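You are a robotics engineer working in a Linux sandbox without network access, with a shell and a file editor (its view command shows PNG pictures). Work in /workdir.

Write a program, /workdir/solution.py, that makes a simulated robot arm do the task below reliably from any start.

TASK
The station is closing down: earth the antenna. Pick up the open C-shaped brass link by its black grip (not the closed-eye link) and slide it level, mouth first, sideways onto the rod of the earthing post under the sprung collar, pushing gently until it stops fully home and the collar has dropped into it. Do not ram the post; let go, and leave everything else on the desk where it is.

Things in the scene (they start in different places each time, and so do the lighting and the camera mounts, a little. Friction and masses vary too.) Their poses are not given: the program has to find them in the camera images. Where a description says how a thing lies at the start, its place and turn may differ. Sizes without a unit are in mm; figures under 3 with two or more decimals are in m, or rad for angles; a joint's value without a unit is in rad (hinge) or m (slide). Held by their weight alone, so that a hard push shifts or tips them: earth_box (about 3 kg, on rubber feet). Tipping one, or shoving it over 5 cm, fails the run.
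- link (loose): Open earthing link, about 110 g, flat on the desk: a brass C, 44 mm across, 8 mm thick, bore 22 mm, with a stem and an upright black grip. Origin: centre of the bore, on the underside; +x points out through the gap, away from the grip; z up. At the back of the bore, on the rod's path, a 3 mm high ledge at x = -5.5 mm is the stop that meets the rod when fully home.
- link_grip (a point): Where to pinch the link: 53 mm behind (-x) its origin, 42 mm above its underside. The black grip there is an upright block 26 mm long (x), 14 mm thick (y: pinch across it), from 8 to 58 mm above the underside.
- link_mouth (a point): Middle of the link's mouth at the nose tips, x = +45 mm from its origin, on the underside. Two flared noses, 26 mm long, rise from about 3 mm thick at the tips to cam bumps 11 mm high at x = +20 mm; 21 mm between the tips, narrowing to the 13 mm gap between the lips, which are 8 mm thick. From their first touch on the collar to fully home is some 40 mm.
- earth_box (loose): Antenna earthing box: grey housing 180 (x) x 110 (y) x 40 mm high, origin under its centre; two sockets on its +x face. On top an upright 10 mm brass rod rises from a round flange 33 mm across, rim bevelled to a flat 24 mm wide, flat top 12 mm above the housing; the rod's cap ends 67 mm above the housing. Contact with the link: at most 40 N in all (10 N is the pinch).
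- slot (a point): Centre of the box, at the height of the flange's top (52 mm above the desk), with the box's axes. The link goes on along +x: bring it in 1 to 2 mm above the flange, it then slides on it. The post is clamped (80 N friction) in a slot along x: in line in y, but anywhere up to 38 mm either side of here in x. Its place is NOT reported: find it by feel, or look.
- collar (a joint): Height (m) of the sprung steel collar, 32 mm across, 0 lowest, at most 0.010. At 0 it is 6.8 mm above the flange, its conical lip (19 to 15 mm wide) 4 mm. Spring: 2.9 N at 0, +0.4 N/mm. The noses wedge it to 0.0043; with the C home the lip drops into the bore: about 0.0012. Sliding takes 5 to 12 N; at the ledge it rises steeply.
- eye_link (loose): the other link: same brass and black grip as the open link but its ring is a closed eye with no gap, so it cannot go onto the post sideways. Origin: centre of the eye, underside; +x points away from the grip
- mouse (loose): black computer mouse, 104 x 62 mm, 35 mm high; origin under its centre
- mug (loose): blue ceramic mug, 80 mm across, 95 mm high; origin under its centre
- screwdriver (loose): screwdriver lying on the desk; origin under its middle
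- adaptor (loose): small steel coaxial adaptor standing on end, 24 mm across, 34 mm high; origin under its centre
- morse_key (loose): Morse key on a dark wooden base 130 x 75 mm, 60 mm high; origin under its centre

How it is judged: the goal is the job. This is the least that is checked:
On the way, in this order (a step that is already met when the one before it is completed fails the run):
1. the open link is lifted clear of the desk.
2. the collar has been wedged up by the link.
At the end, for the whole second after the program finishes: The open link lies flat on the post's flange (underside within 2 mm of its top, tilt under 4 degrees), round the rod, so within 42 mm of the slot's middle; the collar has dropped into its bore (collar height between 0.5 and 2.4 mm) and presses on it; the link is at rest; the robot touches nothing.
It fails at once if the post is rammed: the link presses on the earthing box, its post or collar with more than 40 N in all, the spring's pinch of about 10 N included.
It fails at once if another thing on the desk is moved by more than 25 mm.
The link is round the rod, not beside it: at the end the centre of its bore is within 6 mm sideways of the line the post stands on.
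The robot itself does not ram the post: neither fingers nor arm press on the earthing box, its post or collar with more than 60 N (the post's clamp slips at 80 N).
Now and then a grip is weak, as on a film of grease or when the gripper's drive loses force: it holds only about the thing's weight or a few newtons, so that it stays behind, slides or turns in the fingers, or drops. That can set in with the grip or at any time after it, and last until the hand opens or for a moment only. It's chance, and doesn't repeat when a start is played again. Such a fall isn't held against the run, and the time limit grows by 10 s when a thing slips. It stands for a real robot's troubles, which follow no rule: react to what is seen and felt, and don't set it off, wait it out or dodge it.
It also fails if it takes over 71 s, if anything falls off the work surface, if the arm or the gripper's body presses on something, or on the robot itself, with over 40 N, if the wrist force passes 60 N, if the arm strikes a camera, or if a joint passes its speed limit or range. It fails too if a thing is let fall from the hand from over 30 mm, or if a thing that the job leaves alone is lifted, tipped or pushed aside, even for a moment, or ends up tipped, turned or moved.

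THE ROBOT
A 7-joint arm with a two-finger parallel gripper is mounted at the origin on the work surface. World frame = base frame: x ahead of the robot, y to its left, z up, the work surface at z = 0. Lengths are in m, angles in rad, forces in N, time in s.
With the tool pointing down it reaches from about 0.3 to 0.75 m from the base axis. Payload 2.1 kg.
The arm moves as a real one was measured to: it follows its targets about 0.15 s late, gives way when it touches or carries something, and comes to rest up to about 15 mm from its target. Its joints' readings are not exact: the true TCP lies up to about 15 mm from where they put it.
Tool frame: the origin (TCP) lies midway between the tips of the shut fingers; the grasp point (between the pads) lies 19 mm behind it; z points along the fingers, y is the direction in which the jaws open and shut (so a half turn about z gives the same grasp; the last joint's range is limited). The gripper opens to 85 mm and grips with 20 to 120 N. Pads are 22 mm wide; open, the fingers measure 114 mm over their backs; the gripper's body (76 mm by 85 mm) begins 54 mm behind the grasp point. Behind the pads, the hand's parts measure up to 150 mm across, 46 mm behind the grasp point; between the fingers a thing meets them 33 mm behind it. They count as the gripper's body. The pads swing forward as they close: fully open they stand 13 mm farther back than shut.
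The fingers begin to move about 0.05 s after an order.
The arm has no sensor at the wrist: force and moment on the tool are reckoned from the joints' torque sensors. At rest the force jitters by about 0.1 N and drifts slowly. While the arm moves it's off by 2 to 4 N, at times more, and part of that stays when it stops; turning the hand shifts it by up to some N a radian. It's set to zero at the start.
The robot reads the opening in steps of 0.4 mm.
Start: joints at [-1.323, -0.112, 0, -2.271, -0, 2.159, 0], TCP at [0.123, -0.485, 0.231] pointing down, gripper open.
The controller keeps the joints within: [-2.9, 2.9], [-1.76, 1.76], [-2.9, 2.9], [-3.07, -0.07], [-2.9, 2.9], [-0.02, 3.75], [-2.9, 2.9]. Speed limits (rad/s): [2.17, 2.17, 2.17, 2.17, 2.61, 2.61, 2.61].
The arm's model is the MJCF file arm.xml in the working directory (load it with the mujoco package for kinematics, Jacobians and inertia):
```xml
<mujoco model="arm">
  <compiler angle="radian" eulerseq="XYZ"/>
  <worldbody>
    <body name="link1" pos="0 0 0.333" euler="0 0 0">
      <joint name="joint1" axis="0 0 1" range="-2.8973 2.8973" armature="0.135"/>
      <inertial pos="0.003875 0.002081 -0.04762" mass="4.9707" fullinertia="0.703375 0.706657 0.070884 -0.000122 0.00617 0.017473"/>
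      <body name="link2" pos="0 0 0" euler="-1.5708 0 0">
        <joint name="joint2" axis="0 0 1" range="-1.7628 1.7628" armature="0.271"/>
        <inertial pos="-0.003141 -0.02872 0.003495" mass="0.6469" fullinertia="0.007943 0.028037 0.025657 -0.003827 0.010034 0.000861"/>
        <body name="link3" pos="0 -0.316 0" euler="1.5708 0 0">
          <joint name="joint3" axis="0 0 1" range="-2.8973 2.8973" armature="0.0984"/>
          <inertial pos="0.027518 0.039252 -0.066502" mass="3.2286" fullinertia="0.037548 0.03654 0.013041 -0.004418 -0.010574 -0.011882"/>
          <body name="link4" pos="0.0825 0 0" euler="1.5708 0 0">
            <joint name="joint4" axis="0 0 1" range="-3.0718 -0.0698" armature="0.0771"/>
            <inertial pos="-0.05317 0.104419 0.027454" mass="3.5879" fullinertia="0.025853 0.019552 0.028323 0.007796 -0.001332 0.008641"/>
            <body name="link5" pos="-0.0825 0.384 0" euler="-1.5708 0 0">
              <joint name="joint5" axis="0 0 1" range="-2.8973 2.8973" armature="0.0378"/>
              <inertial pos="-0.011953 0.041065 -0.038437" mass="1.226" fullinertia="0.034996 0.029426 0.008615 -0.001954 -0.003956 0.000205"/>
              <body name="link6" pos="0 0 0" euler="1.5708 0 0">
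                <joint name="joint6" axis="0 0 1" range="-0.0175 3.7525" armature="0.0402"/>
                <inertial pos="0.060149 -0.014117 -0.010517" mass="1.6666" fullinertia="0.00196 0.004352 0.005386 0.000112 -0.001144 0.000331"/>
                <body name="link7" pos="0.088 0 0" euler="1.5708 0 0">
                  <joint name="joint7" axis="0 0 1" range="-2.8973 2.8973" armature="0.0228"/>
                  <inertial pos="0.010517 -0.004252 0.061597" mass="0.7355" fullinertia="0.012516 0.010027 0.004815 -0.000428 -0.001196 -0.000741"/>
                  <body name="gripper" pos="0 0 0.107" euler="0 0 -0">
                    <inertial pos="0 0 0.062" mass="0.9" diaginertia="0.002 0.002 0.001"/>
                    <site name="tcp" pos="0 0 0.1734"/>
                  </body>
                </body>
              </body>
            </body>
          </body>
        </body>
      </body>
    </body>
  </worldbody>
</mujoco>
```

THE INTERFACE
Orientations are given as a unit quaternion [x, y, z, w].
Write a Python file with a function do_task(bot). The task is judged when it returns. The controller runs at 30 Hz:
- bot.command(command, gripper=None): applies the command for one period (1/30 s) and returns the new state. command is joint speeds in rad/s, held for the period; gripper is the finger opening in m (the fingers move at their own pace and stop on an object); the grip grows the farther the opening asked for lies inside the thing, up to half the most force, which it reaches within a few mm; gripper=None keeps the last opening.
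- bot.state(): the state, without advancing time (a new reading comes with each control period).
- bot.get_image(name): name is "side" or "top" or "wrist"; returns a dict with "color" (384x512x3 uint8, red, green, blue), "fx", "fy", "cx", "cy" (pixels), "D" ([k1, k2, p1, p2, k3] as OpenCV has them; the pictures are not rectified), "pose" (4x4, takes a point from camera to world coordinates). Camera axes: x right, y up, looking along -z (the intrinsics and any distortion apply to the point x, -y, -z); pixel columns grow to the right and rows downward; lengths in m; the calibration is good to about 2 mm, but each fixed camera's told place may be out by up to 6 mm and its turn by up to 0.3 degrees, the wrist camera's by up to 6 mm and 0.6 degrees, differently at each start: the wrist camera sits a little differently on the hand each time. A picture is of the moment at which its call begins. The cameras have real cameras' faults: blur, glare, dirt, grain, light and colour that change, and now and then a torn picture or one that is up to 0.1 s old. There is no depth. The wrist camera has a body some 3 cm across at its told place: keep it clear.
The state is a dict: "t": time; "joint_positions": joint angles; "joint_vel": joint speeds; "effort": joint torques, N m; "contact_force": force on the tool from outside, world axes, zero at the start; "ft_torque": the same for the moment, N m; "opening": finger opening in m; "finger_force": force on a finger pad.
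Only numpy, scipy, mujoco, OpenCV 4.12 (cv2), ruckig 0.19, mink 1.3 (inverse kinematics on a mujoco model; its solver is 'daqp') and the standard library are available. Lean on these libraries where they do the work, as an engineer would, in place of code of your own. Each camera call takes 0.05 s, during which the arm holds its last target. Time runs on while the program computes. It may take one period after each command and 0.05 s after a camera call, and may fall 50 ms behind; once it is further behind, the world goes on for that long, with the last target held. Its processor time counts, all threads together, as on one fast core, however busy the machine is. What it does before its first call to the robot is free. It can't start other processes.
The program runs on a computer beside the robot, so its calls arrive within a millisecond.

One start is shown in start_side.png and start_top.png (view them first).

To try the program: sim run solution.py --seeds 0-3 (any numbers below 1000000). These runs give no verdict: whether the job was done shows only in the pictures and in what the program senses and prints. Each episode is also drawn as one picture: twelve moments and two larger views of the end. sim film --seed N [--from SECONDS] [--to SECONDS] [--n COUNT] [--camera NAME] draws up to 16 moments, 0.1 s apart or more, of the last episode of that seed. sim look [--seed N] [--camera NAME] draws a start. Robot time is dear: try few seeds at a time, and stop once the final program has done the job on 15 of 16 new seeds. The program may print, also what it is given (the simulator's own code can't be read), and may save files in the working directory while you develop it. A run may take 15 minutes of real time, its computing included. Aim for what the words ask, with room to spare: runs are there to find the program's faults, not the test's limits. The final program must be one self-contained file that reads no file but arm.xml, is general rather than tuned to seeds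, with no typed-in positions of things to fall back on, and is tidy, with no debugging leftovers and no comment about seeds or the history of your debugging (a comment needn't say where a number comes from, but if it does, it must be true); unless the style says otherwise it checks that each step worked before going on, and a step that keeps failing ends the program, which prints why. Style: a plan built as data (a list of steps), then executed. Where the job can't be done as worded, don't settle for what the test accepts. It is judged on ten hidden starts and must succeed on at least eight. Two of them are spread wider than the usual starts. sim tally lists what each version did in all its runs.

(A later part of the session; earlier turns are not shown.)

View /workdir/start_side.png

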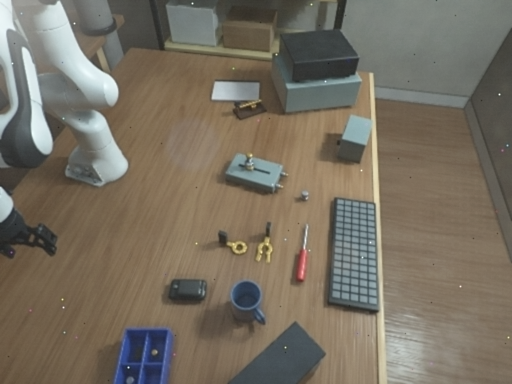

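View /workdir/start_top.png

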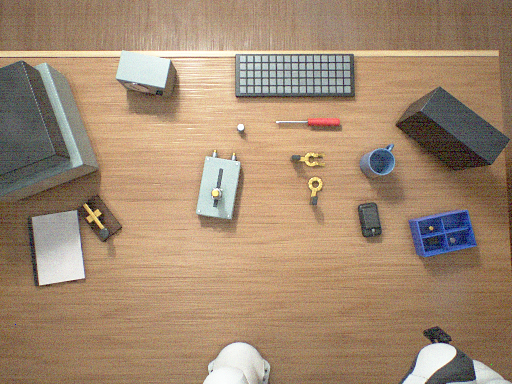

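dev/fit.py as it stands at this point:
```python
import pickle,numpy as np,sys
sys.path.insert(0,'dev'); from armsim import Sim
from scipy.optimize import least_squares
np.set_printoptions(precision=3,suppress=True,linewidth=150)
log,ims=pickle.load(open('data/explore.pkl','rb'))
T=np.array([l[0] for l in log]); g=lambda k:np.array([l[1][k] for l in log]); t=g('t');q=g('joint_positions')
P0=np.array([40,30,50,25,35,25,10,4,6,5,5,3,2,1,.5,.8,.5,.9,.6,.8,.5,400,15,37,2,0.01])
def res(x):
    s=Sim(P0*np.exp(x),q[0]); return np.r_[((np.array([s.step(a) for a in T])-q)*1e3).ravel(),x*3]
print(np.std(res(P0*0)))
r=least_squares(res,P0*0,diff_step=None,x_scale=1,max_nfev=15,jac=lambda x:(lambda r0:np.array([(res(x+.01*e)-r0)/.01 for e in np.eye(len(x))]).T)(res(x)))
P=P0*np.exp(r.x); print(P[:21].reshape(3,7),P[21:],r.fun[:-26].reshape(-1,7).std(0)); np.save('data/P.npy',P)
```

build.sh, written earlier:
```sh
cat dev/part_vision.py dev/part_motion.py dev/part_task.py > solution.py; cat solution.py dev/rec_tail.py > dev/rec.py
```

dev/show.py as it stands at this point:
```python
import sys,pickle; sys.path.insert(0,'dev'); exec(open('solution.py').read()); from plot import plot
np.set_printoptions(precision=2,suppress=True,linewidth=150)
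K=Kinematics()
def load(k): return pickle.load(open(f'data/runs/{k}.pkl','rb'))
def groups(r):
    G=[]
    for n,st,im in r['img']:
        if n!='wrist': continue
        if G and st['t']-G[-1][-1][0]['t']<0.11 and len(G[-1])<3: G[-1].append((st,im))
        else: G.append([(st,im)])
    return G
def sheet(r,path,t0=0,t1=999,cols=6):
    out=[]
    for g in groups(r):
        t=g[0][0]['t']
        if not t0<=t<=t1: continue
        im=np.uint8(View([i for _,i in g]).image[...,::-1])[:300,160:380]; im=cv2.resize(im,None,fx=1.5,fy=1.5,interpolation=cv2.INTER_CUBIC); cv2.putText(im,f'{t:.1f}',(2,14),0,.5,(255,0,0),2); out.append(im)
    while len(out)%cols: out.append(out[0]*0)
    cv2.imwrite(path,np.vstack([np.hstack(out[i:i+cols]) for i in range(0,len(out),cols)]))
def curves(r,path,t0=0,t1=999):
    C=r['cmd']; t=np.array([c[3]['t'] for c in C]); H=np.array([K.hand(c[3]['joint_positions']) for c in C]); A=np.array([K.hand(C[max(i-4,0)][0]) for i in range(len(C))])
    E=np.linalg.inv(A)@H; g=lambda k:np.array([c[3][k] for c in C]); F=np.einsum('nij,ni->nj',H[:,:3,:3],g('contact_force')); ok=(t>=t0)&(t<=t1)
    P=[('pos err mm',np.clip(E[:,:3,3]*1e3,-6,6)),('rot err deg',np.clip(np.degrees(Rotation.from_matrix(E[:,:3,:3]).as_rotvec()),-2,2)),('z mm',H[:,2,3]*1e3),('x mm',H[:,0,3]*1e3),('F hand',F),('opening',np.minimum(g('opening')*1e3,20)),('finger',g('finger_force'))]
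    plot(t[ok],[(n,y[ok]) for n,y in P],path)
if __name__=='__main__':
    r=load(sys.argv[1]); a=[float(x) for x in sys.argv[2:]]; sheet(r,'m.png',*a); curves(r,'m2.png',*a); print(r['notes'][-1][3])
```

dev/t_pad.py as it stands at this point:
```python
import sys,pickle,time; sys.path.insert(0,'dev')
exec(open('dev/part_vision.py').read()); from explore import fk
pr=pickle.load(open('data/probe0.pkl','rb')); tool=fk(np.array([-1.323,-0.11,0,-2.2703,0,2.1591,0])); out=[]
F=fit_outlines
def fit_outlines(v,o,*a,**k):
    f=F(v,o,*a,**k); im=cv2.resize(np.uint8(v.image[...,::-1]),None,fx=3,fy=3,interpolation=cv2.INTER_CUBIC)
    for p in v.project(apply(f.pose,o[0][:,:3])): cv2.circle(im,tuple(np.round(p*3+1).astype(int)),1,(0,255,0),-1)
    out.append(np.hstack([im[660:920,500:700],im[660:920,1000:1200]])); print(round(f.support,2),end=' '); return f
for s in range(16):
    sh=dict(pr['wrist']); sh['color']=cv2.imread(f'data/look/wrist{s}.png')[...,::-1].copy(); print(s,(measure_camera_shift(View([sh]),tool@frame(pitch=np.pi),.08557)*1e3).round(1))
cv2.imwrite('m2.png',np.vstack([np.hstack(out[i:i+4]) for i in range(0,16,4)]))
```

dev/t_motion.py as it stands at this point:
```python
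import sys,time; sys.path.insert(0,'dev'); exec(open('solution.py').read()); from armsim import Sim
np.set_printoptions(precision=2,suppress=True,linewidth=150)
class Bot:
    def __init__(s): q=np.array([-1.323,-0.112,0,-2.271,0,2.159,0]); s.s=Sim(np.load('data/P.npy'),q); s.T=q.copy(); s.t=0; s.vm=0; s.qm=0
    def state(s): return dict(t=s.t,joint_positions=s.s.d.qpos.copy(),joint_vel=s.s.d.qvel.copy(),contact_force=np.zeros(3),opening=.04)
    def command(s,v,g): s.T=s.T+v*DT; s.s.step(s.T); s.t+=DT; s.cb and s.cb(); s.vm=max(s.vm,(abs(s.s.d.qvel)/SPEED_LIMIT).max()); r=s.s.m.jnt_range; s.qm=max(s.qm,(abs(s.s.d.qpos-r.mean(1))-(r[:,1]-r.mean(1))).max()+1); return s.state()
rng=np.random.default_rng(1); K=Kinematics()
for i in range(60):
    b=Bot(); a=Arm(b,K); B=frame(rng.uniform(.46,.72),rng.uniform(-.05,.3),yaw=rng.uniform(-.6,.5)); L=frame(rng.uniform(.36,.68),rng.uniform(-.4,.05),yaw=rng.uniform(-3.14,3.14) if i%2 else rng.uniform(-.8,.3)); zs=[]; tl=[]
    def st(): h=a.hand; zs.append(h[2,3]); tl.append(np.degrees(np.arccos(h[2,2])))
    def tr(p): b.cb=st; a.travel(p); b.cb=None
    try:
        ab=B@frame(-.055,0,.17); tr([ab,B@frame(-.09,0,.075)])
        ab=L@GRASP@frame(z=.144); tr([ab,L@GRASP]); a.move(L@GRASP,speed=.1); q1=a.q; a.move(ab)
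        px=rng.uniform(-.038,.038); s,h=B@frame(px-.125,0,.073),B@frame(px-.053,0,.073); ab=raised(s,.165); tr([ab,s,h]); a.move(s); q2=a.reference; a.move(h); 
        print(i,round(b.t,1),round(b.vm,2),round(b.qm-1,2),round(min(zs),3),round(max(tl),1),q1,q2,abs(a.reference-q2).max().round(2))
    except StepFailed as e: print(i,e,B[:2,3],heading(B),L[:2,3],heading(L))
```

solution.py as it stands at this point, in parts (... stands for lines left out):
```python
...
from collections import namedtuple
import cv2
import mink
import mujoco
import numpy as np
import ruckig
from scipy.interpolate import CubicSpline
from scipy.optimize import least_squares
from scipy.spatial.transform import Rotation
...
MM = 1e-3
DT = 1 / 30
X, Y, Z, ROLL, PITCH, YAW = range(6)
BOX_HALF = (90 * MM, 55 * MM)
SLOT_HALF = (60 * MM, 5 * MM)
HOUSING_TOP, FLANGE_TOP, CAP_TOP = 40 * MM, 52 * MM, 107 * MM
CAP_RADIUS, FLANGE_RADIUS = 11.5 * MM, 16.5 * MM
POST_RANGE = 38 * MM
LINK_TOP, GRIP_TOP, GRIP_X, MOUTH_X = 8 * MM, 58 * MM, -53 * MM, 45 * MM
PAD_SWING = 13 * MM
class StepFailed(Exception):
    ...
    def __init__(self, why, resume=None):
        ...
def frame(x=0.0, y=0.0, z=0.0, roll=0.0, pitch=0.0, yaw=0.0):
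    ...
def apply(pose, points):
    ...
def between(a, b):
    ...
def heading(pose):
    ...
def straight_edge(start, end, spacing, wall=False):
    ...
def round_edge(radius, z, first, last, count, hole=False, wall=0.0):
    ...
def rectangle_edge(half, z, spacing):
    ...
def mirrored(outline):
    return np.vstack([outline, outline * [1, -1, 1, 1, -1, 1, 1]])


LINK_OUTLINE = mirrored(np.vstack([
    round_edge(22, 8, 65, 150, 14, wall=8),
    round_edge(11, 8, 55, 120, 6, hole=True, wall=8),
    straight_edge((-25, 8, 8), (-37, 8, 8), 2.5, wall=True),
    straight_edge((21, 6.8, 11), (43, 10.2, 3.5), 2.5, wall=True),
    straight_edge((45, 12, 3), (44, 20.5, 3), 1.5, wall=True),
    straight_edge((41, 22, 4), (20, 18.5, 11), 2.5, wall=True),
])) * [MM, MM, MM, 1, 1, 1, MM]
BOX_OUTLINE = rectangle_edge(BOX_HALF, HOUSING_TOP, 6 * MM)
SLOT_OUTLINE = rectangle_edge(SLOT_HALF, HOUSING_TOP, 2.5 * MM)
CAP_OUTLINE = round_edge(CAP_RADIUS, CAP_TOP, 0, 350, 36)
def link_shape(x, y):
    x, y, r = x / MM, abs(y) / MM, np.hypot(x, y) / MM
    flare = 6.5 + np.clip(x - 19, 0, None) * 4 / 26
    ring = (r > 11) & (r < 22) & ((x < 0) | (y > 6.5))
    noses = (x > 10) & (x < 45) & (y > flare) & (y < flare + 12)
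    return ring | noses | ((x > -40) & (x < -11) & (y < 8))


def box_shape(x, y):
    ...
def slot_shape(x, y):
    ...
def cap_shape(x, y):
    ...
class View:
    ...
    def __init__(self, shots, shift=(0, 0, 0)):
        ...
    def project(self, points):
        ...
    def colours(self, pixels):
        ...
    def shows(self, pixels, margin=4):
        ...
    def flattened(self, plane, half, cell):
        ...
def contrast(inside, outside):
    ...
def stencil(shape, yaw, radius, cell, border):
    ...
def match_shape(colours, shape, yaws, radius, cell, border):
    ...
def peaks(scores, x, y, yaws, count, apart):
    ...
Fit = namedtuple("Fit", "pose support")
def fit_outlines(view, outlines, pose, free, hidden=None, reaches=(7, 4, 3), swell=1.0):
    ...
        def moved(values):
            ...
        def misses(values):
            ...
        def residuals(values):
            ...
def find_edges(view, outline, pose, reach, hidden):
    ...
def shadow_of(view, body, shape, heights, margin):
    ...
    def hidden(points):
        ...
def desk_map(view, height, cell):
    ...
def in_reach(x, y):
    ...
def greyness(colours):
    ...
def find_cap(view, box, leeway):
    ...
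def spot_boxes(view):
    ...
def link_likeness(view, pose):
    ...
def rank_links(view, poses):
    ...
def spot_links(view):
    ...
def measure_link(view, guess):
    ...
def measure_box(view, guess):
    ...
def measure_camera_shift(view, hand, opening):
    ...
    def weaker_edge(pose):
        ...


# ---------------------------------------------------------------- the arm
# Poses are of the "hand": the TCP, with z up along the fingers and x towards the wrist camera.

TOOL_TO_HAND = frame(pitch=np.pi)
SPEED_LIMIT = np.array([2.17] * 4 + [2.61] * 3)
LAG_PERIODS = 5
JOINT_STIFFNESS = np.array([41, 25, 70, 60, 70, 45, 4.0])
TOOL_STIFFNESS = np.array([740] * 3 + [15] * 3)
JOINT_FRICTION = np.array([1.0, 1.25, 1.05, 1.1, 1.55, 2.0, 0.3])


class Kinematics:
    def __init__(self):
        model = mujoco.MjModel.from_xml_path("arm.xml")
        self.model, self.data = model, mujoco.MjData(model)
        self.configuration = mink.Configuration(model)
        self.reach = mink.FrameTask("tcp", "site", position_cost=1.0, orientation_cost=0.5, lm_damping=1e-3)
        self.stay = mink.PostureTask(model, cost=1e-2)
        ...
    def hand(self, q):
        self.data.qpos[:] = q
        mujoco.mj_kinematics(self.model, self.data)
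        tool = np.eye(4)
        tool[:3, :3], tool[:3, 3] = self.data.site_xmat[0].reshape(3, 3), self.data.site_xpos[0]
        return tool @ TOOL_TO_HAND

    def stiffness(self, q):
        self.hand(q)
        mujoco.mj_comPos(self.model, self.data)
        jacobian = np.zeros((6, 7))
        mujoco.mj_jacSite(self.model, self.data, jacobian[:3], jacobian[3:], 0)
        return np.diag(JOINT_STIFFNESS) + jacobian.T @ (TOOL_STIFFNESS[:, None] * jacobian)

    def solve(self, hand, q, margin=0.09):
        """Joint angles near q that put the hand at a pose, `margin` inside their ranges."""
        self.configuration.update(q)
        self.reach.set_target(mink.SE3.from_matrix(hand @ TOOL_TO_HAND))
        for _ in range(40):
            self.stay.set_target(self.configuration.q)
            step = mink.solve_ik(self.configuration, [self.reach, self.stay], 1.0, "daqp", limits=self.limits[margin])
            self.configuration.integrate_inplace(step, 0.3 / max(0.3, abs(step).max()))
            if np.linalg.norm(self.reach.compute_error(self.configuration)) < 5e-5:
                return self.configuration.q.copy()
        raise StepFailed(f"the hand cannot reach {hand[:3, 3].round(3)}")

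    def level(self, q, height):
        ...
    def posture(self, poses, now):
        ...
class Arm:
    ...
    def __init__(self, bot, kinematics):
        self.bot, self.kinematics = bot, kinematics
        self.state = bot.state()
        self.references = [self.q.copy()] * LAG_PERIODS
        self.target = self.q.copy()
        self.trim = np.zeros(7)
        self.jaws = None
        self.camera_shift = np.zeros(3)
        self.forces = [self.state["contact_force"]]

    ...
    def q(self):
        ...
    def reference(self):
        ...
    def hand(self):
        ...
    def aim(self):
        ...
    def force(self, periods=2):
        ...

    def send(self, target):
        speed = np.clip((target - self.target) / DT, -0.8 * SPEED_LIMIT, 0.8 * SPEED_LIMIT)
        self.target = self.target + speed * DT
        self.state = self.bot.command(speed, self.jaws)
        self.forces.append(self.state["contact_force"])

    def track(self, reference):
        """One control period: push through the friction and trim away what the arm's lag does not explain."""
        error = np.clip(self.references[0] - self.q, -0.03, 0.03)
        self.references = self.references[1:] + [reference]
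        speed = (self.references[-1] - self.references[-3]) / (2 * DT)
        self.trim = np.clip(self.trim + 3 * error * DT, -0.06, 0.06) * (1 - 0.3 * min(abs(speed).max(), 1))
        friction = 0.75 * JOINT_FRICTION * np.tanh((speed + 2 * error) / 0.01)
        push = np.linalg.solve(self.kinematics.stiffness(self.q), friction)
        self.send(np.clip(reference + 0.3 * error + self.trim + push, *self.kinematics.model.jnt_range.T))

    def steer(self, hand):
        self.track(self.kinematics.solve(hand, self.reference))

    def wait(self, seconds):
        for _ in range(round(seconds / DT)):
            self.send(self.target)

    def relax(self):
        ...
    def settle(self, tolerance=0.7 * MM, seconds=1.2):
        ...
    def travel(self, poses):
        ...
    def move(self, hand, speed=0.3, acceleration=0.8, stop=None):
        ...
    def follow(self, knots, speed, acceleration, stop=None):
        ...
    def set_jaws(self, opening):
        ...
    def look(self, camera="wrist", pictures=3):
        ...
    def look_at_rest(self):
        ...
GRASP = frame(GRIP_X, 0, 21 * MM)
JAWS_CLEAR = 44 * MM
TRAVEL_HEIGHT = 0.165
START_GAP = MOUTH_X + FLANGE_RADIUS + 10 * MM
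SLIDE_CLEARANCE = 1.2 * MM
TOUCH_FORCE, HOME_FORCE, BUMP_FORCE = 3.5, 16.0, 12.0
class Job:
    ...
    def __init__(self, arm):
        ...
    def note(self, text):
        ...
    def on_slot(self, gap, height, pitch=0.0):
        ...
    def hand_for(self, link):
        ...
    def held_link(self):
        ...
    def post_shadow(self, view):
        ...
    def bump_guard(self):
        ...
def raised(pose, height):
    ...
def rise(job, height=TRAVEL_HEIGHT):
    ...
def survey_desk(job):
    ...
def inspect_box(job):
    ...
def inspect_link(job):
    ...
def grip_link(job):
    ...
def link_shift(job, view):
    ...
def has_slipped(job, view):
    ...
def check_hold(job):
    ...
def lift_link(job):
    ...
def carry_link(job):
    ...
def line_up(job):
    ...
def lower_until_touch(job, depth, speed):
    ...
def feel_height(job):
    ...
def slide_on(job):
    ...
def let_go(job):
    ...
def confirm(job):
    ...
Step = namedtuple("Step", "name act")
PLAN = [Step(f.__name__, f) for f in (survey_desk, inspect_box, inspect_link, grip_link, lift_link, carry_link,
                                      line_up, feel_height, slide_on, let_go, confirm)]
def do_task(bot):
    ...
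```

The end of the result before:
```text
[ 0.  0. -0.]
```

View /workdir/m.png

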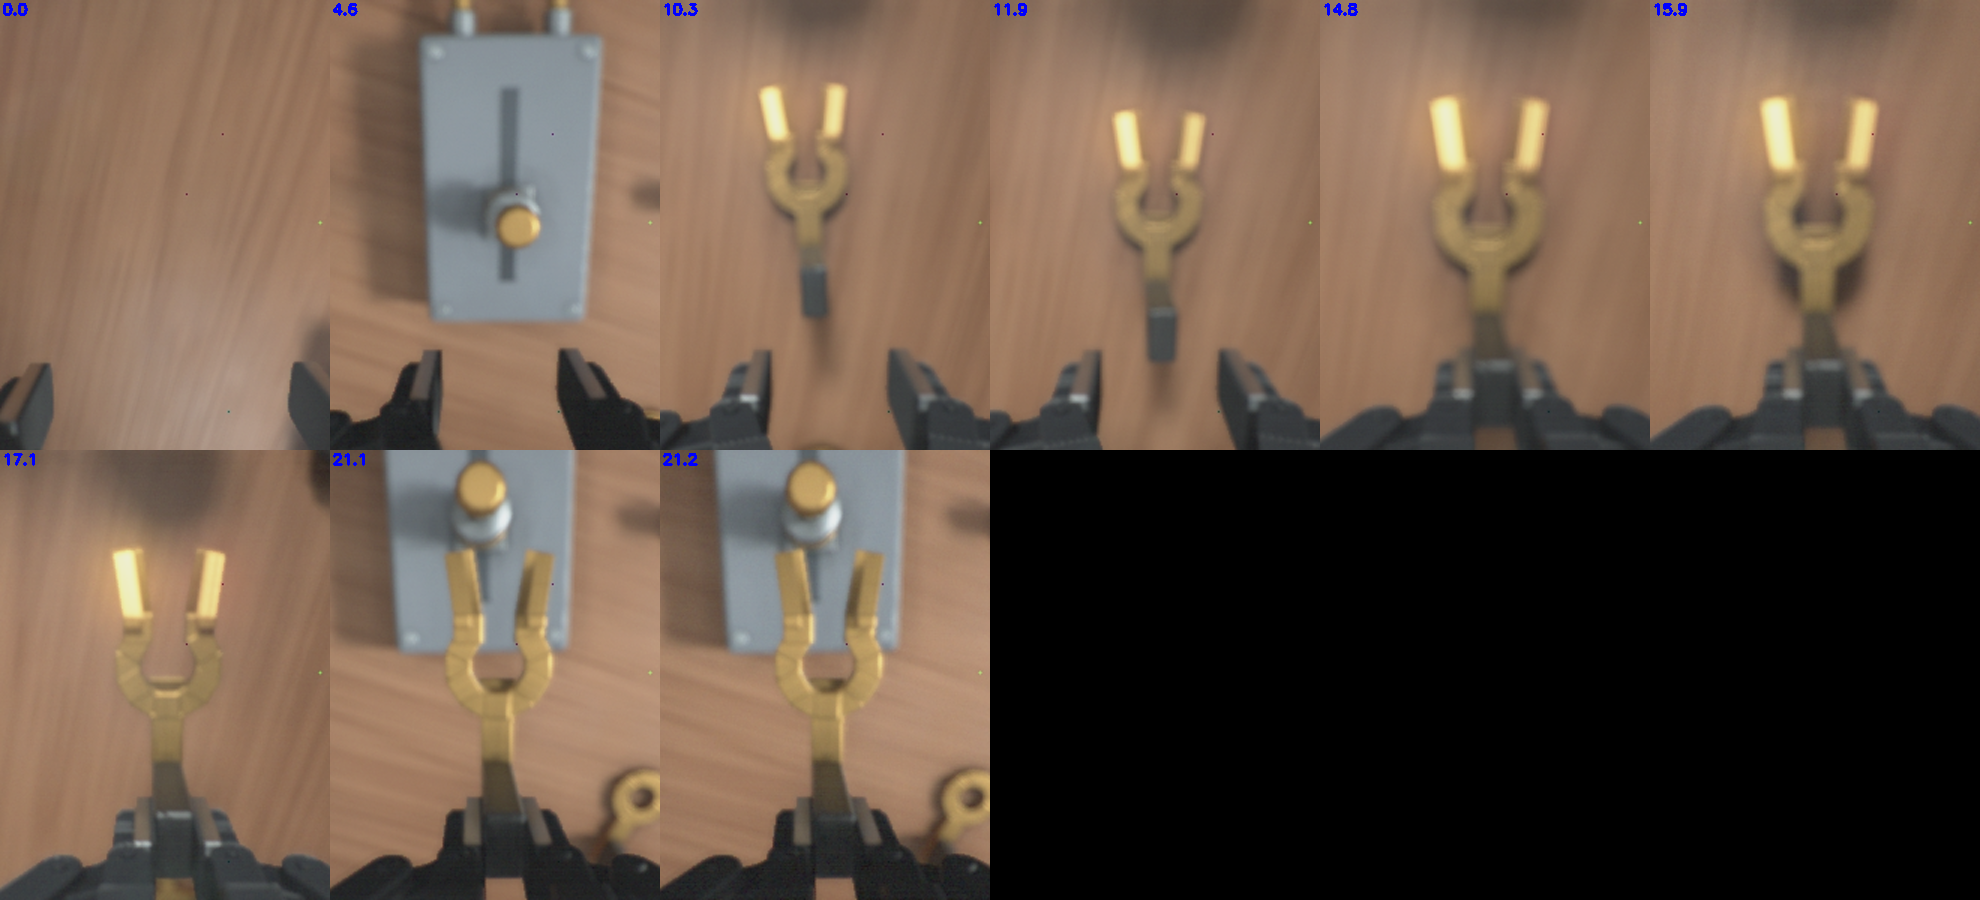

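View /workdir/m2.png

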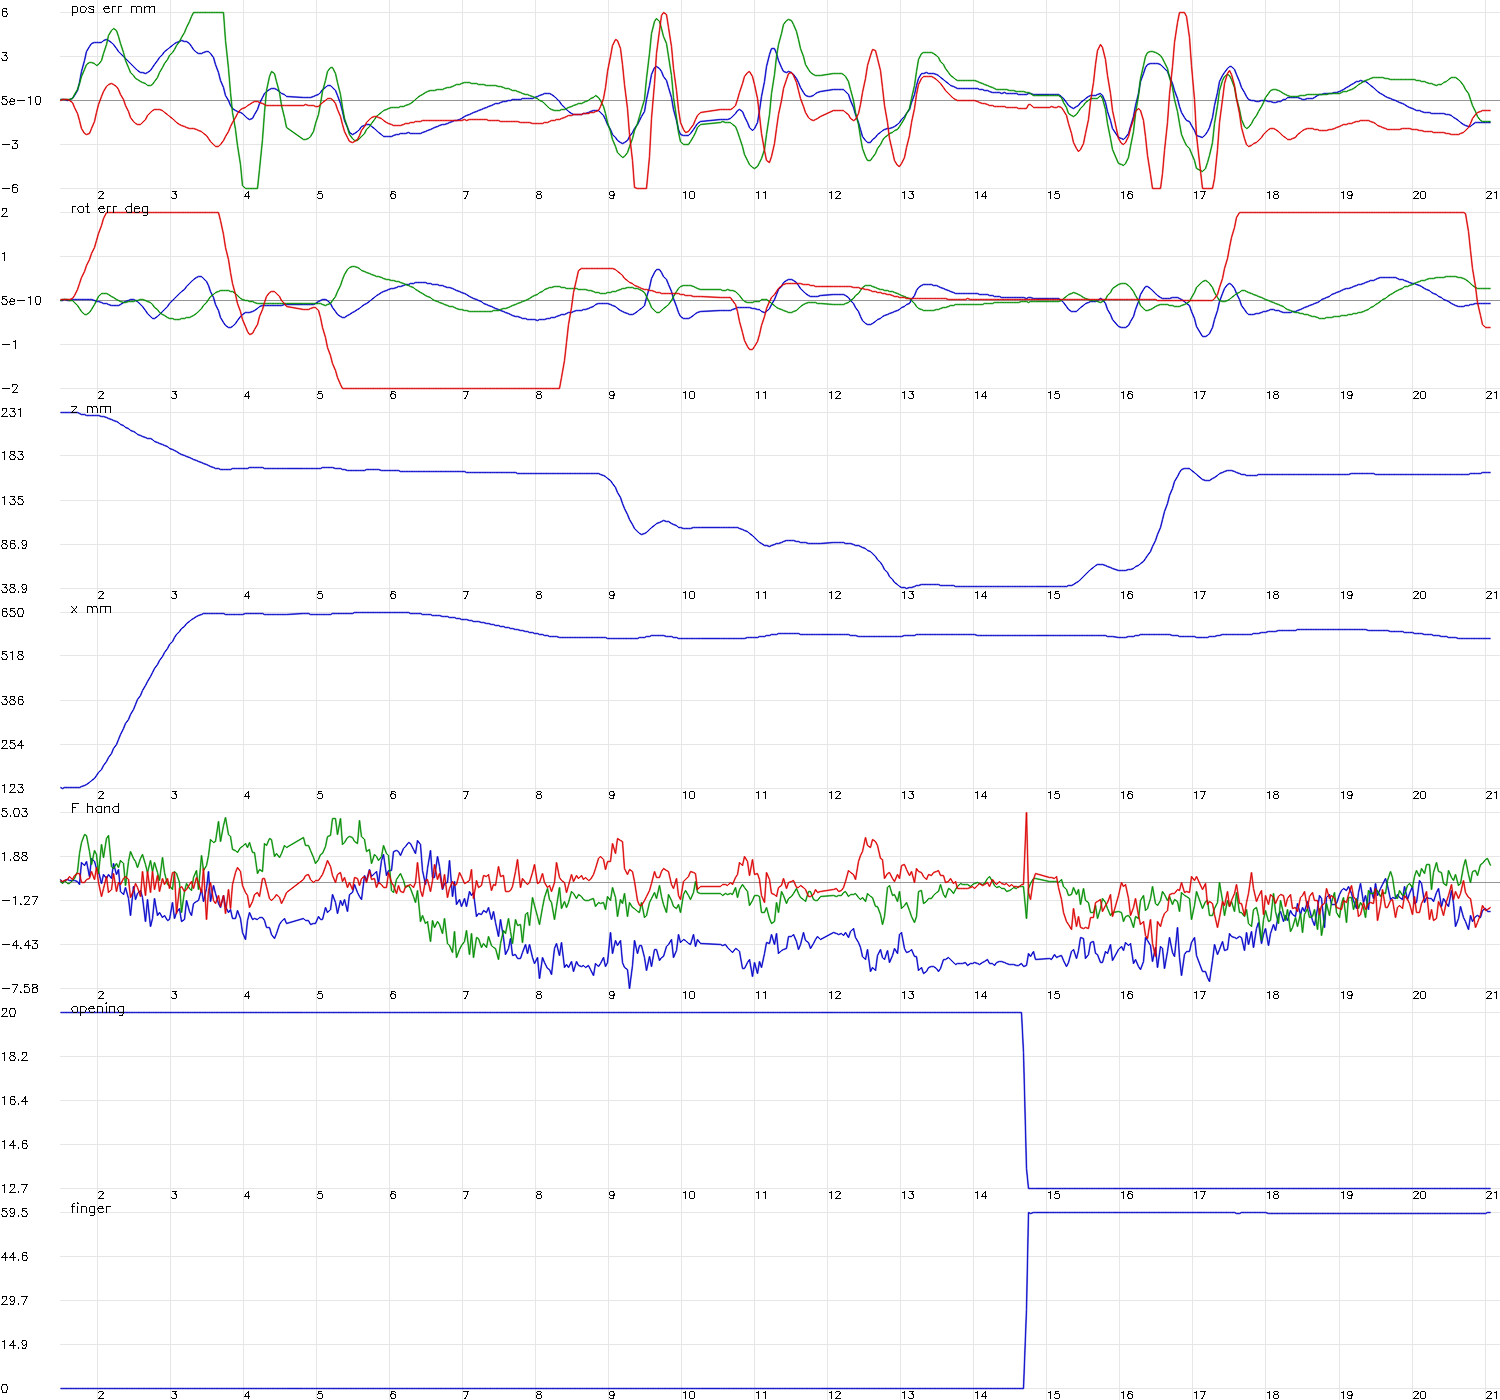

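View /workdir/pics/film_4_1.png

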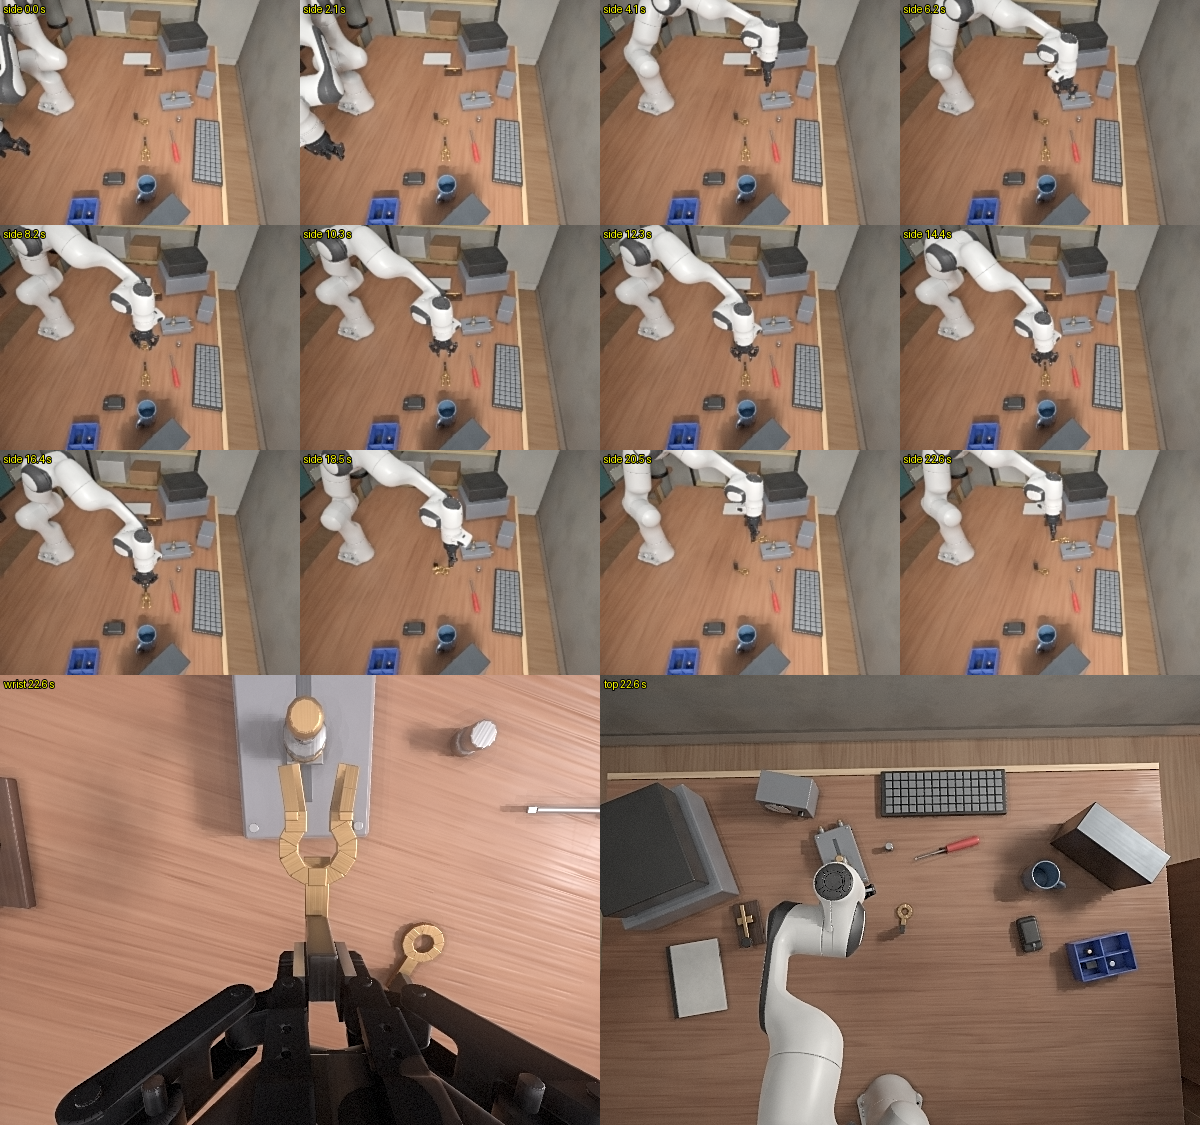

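```bash
cd /workdir; cat > dev/armsim.py <<'E'
import numpy as np, mujoco
class Sim:
    def __init__(s,P,q0,n=8):
        s.m=mujoco.MjModel.from_xml_path('arm.xml'); s.m.opt.gravity[:]=0; s.n=n; s.m.opt.timestep=1/30/n; s.m.opt.integrator=3
        s.Kq=P[:7]; s.m.dof_damping[:]=P[7:14]; s.m.dof_frictionloss[:]=P[14:21]; s.m.dof_solimp[:,:2]=0.9999; s.m.dof_solref[:,0]=2/30/n
        s.Kx=np.repeat(P[21:23],3); s.Dx=np.repeat(P[23:25],3); s.delay=P[25]
        s.d=mujoco.MjData(s.m); s.d.qpos[:]=q0; s.h=[np.array(q0)]*4; s.J=np.zeros((6,7)); s.ext=None; mujoco.mj_forward(s.m,s.d); s.load=0
    def step(s,T):
        s.h=s.h[1:]+[T.copy()]; d=s.d
        for k in range(s.n):
            x=min(max(2+(k+1)/s.n-s.delay*30,0),2.9999); i=int(x); tg=s.h[i]+(s.h[i+1]-s.h[i])*(x-i)
            mujoco.mj_jacSite(s.m,d,s.J[:3],s.J[3:],0); e=tg-d.qpos
            w=s.Kx*(s.J@e)-s.Dx*(s.J@d.qvel); w[2]-=s.load
            d.qfrc_applied[:]=s.Kq*e+s.J.T@w; mujoco.mj_step(s.m,d)
        return d.qpos.copy()
E
cat > dev/fit.py <<'E'
import pickle,numpy as np,sys
sys.path.insert(0,'dev'); from armsim import Sim
from scipy.optimize import least_squares
from multiprocessing import Pool
np.set_printoptions(precision=3,suppress=True,linewidth=150)
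r=pickle.load(open(f'data/runs/{sys.argv[1]}.pkl','rb'))['cmd']; T=np.array([c[1] for c in r]); q=np.array([c[3]['joint_positions'] for c in r]); t=np.array([c[3]['t'] for c in r]); ld=np.array([c[3]['finger_force']>10 for c in r])
gap=np.r_[0,np.clip(np.round(np.diff(t)*30)-1,0,10)].astype(int)
P0=np.array([40,30,50,25,35,25,10,4,6,5,5,3,2,1,.8,1,.8,.9,.9,1,.5,750,15,37,2,0.03])
def res(x):
    s=Sim(P0*np.exp(x),q[0]); o=[]
    for i,a in enumerate(T):
        s.load=1.1*ld[i]
        for _ in range(gap[i]): s.step(T[i-1])
        o.append(s.step(a))
    return np.r_[((np.array(o)-q)*1e3).ravel(),x*3]
with Pool(4) as p:
    def jac(x): R=p.map(res,[x]+[x+.01*e for e in np.eye(len(x))]); return ((np.array(R[1:])-R[0])/.01).T
    r=least_squares(res,P0*0,max_nfev=25,jac=jac)
P=P0*np.exp(r.x); print(P[:21].reshape(3,7),P[21:],r.fun[:-26].reshape(-1,7).std(0)); np.save(f'data/P{sys.argv[1]}.npy',P)
E
OMP_NUM_THREADS=1 python dev/fit.py 0
cat > dev/r2.py <<'E'
exec(open('dev/show.py').read().split("if __name__")[0])
r=load(0); g=groups(r)[-1]; job=r['notes'][-1][2]; v=View([i for _,i in g],r['notes'][-1][3]); L=K.hand(g[0][0]['joint_positions'])@job['grasp']
f=fit_outlines(v,[LINK_OUTLINE],L,[X,Y,Z,YAW]).pose
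c,x,y=v.flattened(f@frame(z=.007),(.06,.03),.0001); im=np.uint8(c[...,::-1]).copy()
for p in LINK_OUTLINE: cv2.circle(im,(int(600+p[0]*1e4),int(300+p[1]*1e4)),2,(255,0,0),-1)
cv2.imwrite('m.png',im)
E
python dev/r2.py
```

View /workdir/m.png

```text
[[ 73.699  44.077  70.628  31.971 136.608  52.058  14.68 ]
 [  7.487   7.72    6.975   3.519  13.81    3.411   1.389]
 [  0.942   1.409   1.501   0.909   2.502   2.032   0.533]] [638.342  14.297  21.149   1.689   0.098] [1.432 2.474 1.215 2.907 1.752 2.7   2.217]
```

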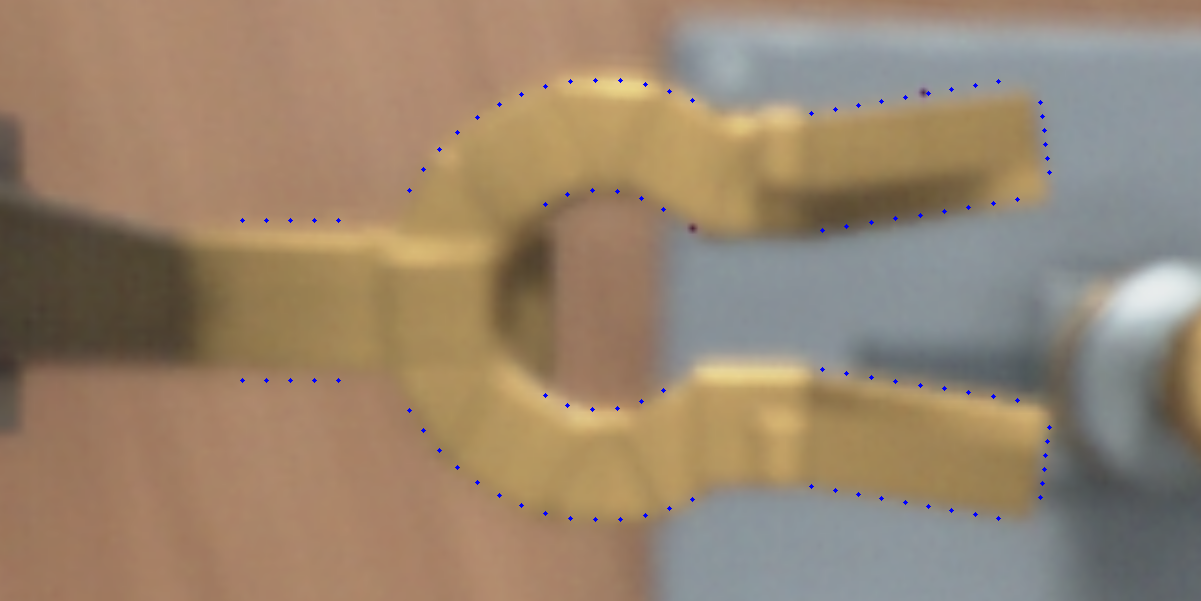

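```bash
cd /workdir; sed -i 's/\[np.array(q0)\]\*4/[np.array(q0)]*8/; s/max(2+(k+1)/max(6+(k+1)/; s/,0),2.9999)/,0),6.9999)/' dev/armsim.py; sed -i 's/750,15,37,2,0.03/750,15,37,2,0.08/' dev/fit.py; OMP_NUM_THREADS=1 python dev/fit.py 0
python - <<'E'
import pickle,numpy as np
np.set_printoptions(precision=4,suppress=True,linewidth=170)
r=pickle.load(open('data/runs/0.pkl','rb'))['cmd']
for c in r[:16]: print(round(c[3]['t'],3),c[1][[0,6]]-r[0][1][[0,6]],c[3]['joint_positions'][[0,6]]-r[0][3]['joint_positions'][[0,6]],c[3]['joint_vel'][[0,6]],c[3]['effort'][[0,6]])
E
```

```text
[[ 76.038  47.12   72.466  32.269 142.429  53.692  14.846]
 [  7.531   7.938   6.954   3.488  14.151   3.418   1.365]
 [  0.966   1.465   1.563   0.927   2.596   2.084   0.54 ]] [651.342  14.367  20.303   1.673   0.088] [1.417 2.442 1.215 2.923 1.764 2.717 2.205]
1.492 [0. 0.] [0. 0.] [-0.0002 -0.0002] [ 0.0312 -0.1051]
1.525 [0.0081 0.0115] [-0. -0.] [-0.0001  0.0006] [ 0.0175 -0.0978]
1.558 [0.0149 0.0164] [-0. -0.] [-0.0004  0.0007] [ 0.0349 -0.0734]
1.592 [0.0193 0.0206] [-0.  0.] [-0.0005 -0.0001] [0.5251 0.1314]
1.625 [0.0247 0.0278] [-0.  0.] [ 0.0009 -0.0002] [1.0247 0.2527]
1.658 [0.0323 0.0379] [ 0.0001 -0.    ] [0.0077 0.0001] [1.4308 0.3284]
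1.692 [0.0428 0.0515] [ 0.0006 -0.    ] [ 0.024  -0.0002] [1.6894 0.4634]
1.725 [0.0563 0.0687] [0.0019 0.0004] [0.0543 0.0379] [2.2037 0.5687]
1.758 [0.0728 0.0895] [0.0045 0.0029] [0.1045 0.1165] [3.239  0.5358]
1.792 [0.0923 0.1136] [0.0091 0.0083] [0.1725 0.2126] [3.977  0.4758]
1.825 [0.1147 0.1408] [0.0161 0.0172] [0.2526 0.3204] [4.5895 0.4663]
1.858 [0.1398 0.1703] [0.026  0.0297] [0.342  0.4353] [4.6774 0.4717]
1.892 [0.1671 0.2012] [0.039  0.0461] [0.4375 0.5515] [3.9412 0.5688]
1.925 [0.1967 0.2338] [0.0552 0.0663] [0.5343 0.6652] [3.3044 0.6241]
1.958 [0.2296 0.2716] [0.0746 0.0902] [0.6281 0.7704] [3.6802 0.4999]
1.992 [0.2661 0.3154] [0.097  0.1176] [0.7164 0.8683] [3.2719 0.5218]
```

```bash
cd /workdir; python - <<'E'
p='dev/part_motion.py'; s=open(p).read()
a=s.index("LAG_PERIODS = 5"); b=s.index("class Kinematics")
s=s[:a]+'''# The arm's response, fitted to its logged motion: a dead time, then springs, dampers and dry friction.
DELAY_PERIODS = 5
JOINT_STIFFNESS, TOOL_STIFFNESS = np.array([60, 40, 70, 40, 100, 50, 12.0]), np.repeat([680, 14.5], 3)
JOINT_DAMPING, TOOL_DAMPING = np.array([6.5, 7.0, 7.0, 4.5, 9.0, 3.3, 1.1]), np.repeat([23, 1.7], 3)
JOINT_FRICTION = np.array([0.95, 1.35, 1.35, 0.95, 2.1, 2.0, 0.5])
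G = [0.0, 2.0, 0.75, 0.01, 1.0, 1.0]


'''+s[b:]
s=s.replace("LAG_PERIODS","DELAY_PERIODS")
a=s.index("    def stiffness("); b=s.index("    def solve(")
s=s[:a]+'''    def lead(self, q, speed, acceleration, friction):
        """How far the target must run ahead of q to overcome damping, inertia and a friction torque."""
        self.data.qpos[:] = q
        mujoco.mj_fwdPosition(self.model, self.data)
        jacobian, inertial = np.zeros((6, 7)), np.zeros(7)
        mujoco.mj_jacSite(self.model, self.data, jacobian[:3], jacobian[3:], 0)
        mujoco.mj_mulM(self.model, self.data, inertial, acceleration)
        stiffness = np.diag(JOINT_STIFFNESS) + jacobian.T @ (TOOL_STIFFNESS[:, None] * jacobian)
        damping = JOINT_DAMPING * speed + jacobian.T @ (TOOL_DAMPING * (jacobian @ speed))
        return np.linalg.solve(stiffness, inertial + damping + friction)

'''+s[b:]
a=s.index("    def track("); b=s.index("    def steer")
s=s[:a]+'''    def track(self, reference):
        """One control period: lead the reference as the arm's response demands, and trim away what is left."""
        error = np.clip(self.references[0] - self.q, -0.03, 0.03)
        self.references = self.references[1:] + [reference]
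        before, now, after = self.references[-3:]
        speed, acceleration = (after - before) / (2 * DT), (after - 2 * now + before) / DT ** 2
        self.trim = np.clip(self.trim + G[1] * error * DT, -0.06, 0.06) * (1 - 0.3 * min(abs(speed).max(), 1))
        friction = G[2] * JOINT_FRICTION * np.tanh((speed + G[4] * error) / G[3])
        lead = self.kinematics.lead(now, speed, G[5] * np.clip(acceleration, -4, 4), friction)
        self.send(np.clip(now + lead + G[0] * error + self.trim, *self.kinematics.model.jnt_range.T))

'''+s[b:]
open(p,'w').write(s)
p='dev/part_vision.py'; s=open(p).read()
a=s.index("    straight_edge((-25, 8"); b=s.index("])) * [MM")
s=s[:a]+'''    straight_edge((-23, 6, 8), (-38, 6, 8), 2.5, wall=True),
    straight_edge((21, 6.8, 8), (43, 10.2, 3), 2.5, wall=True),
    straight_edge((44.7, 12, 3), (43.3, 19.5, 3), 1.5, wall=True),
    straight_edge((41, 21, 4), (21, 18, 11), 2.5, wall=True),
'''+s[b:]
s=s.replace("(y < flare + 12)","(y < flare + 11)").replace("(x < -11) & (y < 8))","(x < -11) & (y < 6.5))")
open(p,'w').write(s)
E
sh dev/build.sh
cat > dev/tune.py <<'E'
import sys; sys.path.insert(0,'dev'); exec(open('solution.py').read()); from armsim import Sim
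from multiprocessing import Pool
np.set_printoptions(precision=2,suppress=True,linewidth=150)
class Bot:
    def __init__(s,P,q): s.s=Sim(P,q); s.T=q.copy(); s.t=0; s.E=[]; s.a=None
    def state(s): return dict(t=s.t,joint_positions=s.s.d.qpos.copy(),joint_vel=s.s.d.qvel.copy(),contact_force=np.zeros(3),opening=.04)
    def command(s,v,g):
        s.T=s.T+v*DT; s.s.step(s.T); s.t+=DT; e=between(K.hand(s.a.references[0]),K.hand(s.s.d.qpos)); s.E.append(apply(e,[.08,0,0])-[.08,0,0]); return s.state()
K=Kinematics(); rng=np.random.default_rng(0); base=[np.load('data/P.npy'),np.load('data/P0.npy')]
cases=[]
for i,B in enumerate([frame(.55,.15,yaw=-.3),frame(.52,.1,yaw=.2),frame(.45,-.2,yaw=2)]):
    for P in base: 
        n=rng.normal(0,.05,26); n[14:21]*=3; cases.append((B,P*np.exp(n),K.posture([B@frame(z=.165),B@frame(z=.07)],np.zeros(7))))
def ev(g):
    G[:]=g; R=[]
    for B,P,q in cases:
        b=Bot(P,q); a=b.a=Arm(b,K); b.s.load=1.1; a.move(B@frame(z=.08)); f=np.abs(b.E).max(); t=b.t; a.settle(); ts=b.t-t; e1=np.abs(b.E[-1]).max()
        for k in range(30): a.steer(B@frame(z=.08-.01*k*DT))
        a.relax(); a.move(B@frame(z=.083),speed=.05,acceleration=.2); t=b.t; a.settle(); ts+=b.t-t; e2=np.abs(b.E[-1]).max(); b.E=[]
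        for k in range(120): a.steer(B@frame(.016*k*DT,z=.083))
        R.append([f*1e3,ts,e1*1e3,e2*1e3,*np.abs(b.E).max(0)*1e3])
    return np.mean(R,0),np.max(R,0)
import itertools
gs=[[kp,ki,ff,eps,lam,1] for kp in (0,.25) for ki in (1.5,3) for ff in (.7,.9) for eps,lam in ((.01,0),(.01,1),(.01,2),(.005,1),(.02,2))]
with Pool(4) as p:
    for g,r in zip(gs,p.map(ev,gs)): print(g,*r)
E
OMP_NUM_THREADS=1 python dev/tune.py
```

```text
[0, 1.5, 0.7, 0.01, 0, 1] [3.57 2.4  1.03 1.14 1.82 1.63 3.26] [5.28 2.4  1.73 1.58 2.79 3.9  4.9 ]
[0, 1.5, 0.7, 0.01, 1, 1] [3.57 2.4  0.77 0.87 1.57 1.46 2.88] [5.28 2.4  1.29 1.13 2.11 3.28 4.48]
[0, 1.5, 0.7, 0.01, 2, 1] [3.57 2.13 0.71 0.71 1.54 1.41 2.63] [5.28 2.4  0.9  0.87 2.57 2.98 4.15]
[0, 1.5, 0.7, 0.005, 1, 1] [3.53 2.17 0.7  0.73 1.44 1.3  2.66] [5.21 2.4  0.9  0.88 2.53 3.04 4.16]
[0, 1.5, 0.7, 0.02, 2, 1] [3.63 2.35 0.75 0.87 1.8  1.58 2.91] [5.39 2.4  1.22 1.16 2.64 3.03 4.53]
[0, 1.5, 0.9, 0.01, 0, 1] [4.35 2.2  0.76 1.01 1.26 1.52 2.08] [6.14 2.4  1.51 1.31 1.94 3.99 3.37]
[0, 1.5, 0.9, 0.01, 1, 1] [4.35 2.2  0.69 0.92 1.08 1.35 2.09] [6.14 2.4  1.25 1.19 1.55 3.78 3.43]
[0, 1.5, 0.9, 0.01, 2, 1] [4.35 2.2  0.65 0.88 0.91 1.24 2.06] [6.14 2.4  1.14 1.19 1.28 3.42 3.31]
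[0, 1.5, 0.9, 0.005, 1, 1] [4.3  2.17 0.67 0.84 0.9  1.3  1.99] [6.04 2.4  1.13 1.02 1.33 3.46 3.27]
[0, 1.5, 0.9, 0.02, 2, 1] [4.43 2.2  0.7  1.09 1.27 1.55 2.4 ] [6.28 2.4  1.13 1.3  2.04 3.54 3.62]
[0, 3, 0.7, 0.01, 0, 1] [3.46 2.01 0.34 0.47 1.82 2.08 3.16] [4.93 2.4  0.67 0.65 2.81 4.91 4.76]
[0, 3, 0.7, 0.01, 1, 1] [3.46 1.42 0.59 0.58 1.62 1.63 2.92] [4.93 1.73 0.78 0.65 2.49 3.07 4.28]
[0, 3, 0.7, 0.01, 2, 1] [3.46 0.99 0.55 0.54 1.51 1.3  2.71] [4.93 1.33 0.73 0.64 2.34 2.77 3.98]
[0, 3, 0.7, 0.005, 1, 1] [3.4  1.02 0.57 0.53 1.38 1.36 2.69] [4.82 1.4  0.72 0.63 2.36 2.9  3.96]
[0, 3, 0.7, 0.02, 2, 1] [3.54 1.35 0.56 0.59 1.83 1.54 2.91] [5.07 1.73 0.77 0.66 2.67 3.03 4.17]
[0, 3, 0.9, 0.01, 0, 1] [4.18 2.04 0.49 0.53 1.26 1.78 2.74] [5.82 2.4  0.89 0.63 2.13 4.25 4.08]
[0, 3, 0.9, 0.01, 1, 1] [4.18 1.4  0.64 0.53 0.94 1.48 1.99] [5.82 2.13 0.93 0.75 1.8  3.68 3.98]
[0, 3, 0.9, 0.01, 2, 1] [4.18 1.07 0.63 0.56 0.94 1.25 2.02] [5.82 1.8  0.94 0.66 1.55 2.95 2.82]
[0, 3, 0.9, 0.005, 1, 1] [4.1  1.21 0.61 0.55 0.76 1.3  2.  ] [5.7  1.57 0.83 0.67 1.19 3.04 2.85]
[0, 3, 0.9, 0.02, 2, 1] [4.28 1.43 0.59 0.56 1.18 1.54 2.51] [5.98 2.23 0.73 0.86 1.59 3.43 4.02]
[0.25, 1.5, 0.7, 0.01, 0, 1] [3.19 2.4  0.99 1.22 1.76 1.49 2.72] [4.59 2.4  1.39 1.67 2.25 3.39 3.69]
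[0.25, 1.5, 0.7, 0.01, 1, 1] [3.19 2.39 0.79 0.91 1.54 1.4  2.44] [4.59 2.4  0.96 1.04 2.09 2.81 3.48]
[0.25, 1.5, 0.7, 0.01, 2, 1] [3.19 2.32 0.75 0.8  1.52 1.27 2.31] [4.59 2.4  0.94 1.   2.52 2.49 3.3 ]
[0.25, 1.5, 0.7, 0.005, 1, 1] [3.14 2.36 0.73 0.81 1.31 1.25 2.28] [4.49 2.4  0.94 1.01 2.49 2.56 3.29]
[0.25, 1.5, 0.7, 0.02, 2, 1] [3.28 2.4  0.75 0.91 1.66 1.48 2.49] [4.74 2.4  0.97 1.06 2.53 2.58 3.51]
[0.25, 1.5, 0.9, 0.01, 0, 1] [3.93 2.2  0.89 1.1  0.97 1.26 2.08] [5.46 2.4  1.37 1.39 1.4  3.53 2.77]
[0.25, 1.5, 0.9, 0.01, 1, 1] [3.93 2.2  0.72 0.9  0.91 1.22 1.99] [5.46 2.4  1.03 1.06 1.38 3.57 2.86]
[0.25, 1.5, 0.9, 0.01, 2, 1] [3.93 2.09 0.67 0.78 0.94 1.18 1.89] [5.46 2.4  0.83 0.89 1.4  3.24 2.76]
[0.25, 1.5, 0.9, 0.005, 1, 1] [3.85 2.2  0.69 0.82 0.81 1.17 1.85] [5.35 2.4  0.87 0.95 1.42 3.38 2.87]
[0.25, 1.5, 0.9, 0.02, 2, 1] [4.06 2.2  0.77 1.06 1.18 1.49 2.02] [5.64 2.4  1.07 1.29 2.   2.95 2.89]
[0.25, 3, 0.7, 0.01, 0, 1] [3.11 1.91 0.57 0.63 1.85 1.95 3.  ] [4.35 2.4  0.83 0.87 2.83 4.51 4.12]
[0.25, 3, 0.7, 0.01, 1, 1] [3.11 1.24 0.58 0.56 1.75 1.35 2.71] [4.35 1.77 0.67 0.63 2.35 2.57 3.71]
[0.25, 3, 0.7, 0.01, 2, 1] [3.1  0.85 0.56 0.54 1.46 1.23 2.44] [4.35 1.33 0.66 0.68 2.27 2.33 3.48]
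[0.25, 3, 0.7, 0.005, 1, 1] [3.04 1.01 0.57 0.54 1.38 1.18 2.48] [4.24 1.8  0.69 0.65 2.58 2.61 3.65]
[0.25, 3, 0.7, 0.02, 2, 1] [3.21 1.29 0.53 0.57 1.88 1.5  2.69] [4.52 1.77 0.65 0.65 2.76 2.48 3.85]
[0.25, 3, 0.9, 0.01, 0, 1] [3.82 1.4  0.64 0.44 1.03 1.18 1.96] [5.27 2.4  0.94 0.66 1.9  2.73 3.12]
[0.25, 3, 0.9, 0.01, 1, 1] [3.82 1.54 0.63 0.58 1.17 1.34 2.26] [5.27 1.93 0.91 0.66 1.87 3.52 3.36]
[0.25, 3, 0.9, 0.01, 2, 1] [3.82 1.18 0.64 0.6  1.04 1.24 2.17] [5.27 1.57 0.88 0.66 1.53 3.32 3.13]
[0.25, 3, 0.9, 0.005, 1, 1] [3.73 1.14 0.62 0.6  0.87 1.05 1.93] [5.13 1.93 0.76 0.64 1.68 2.9  3.19]
[0.25, 3, 0.9, 0.02, 2, 1] [3.95 1.68 0.62 0.6  1.42 1.47 2.49] [5.44 2.37 0.78 0.68 2.1  2.8  3.23]
```

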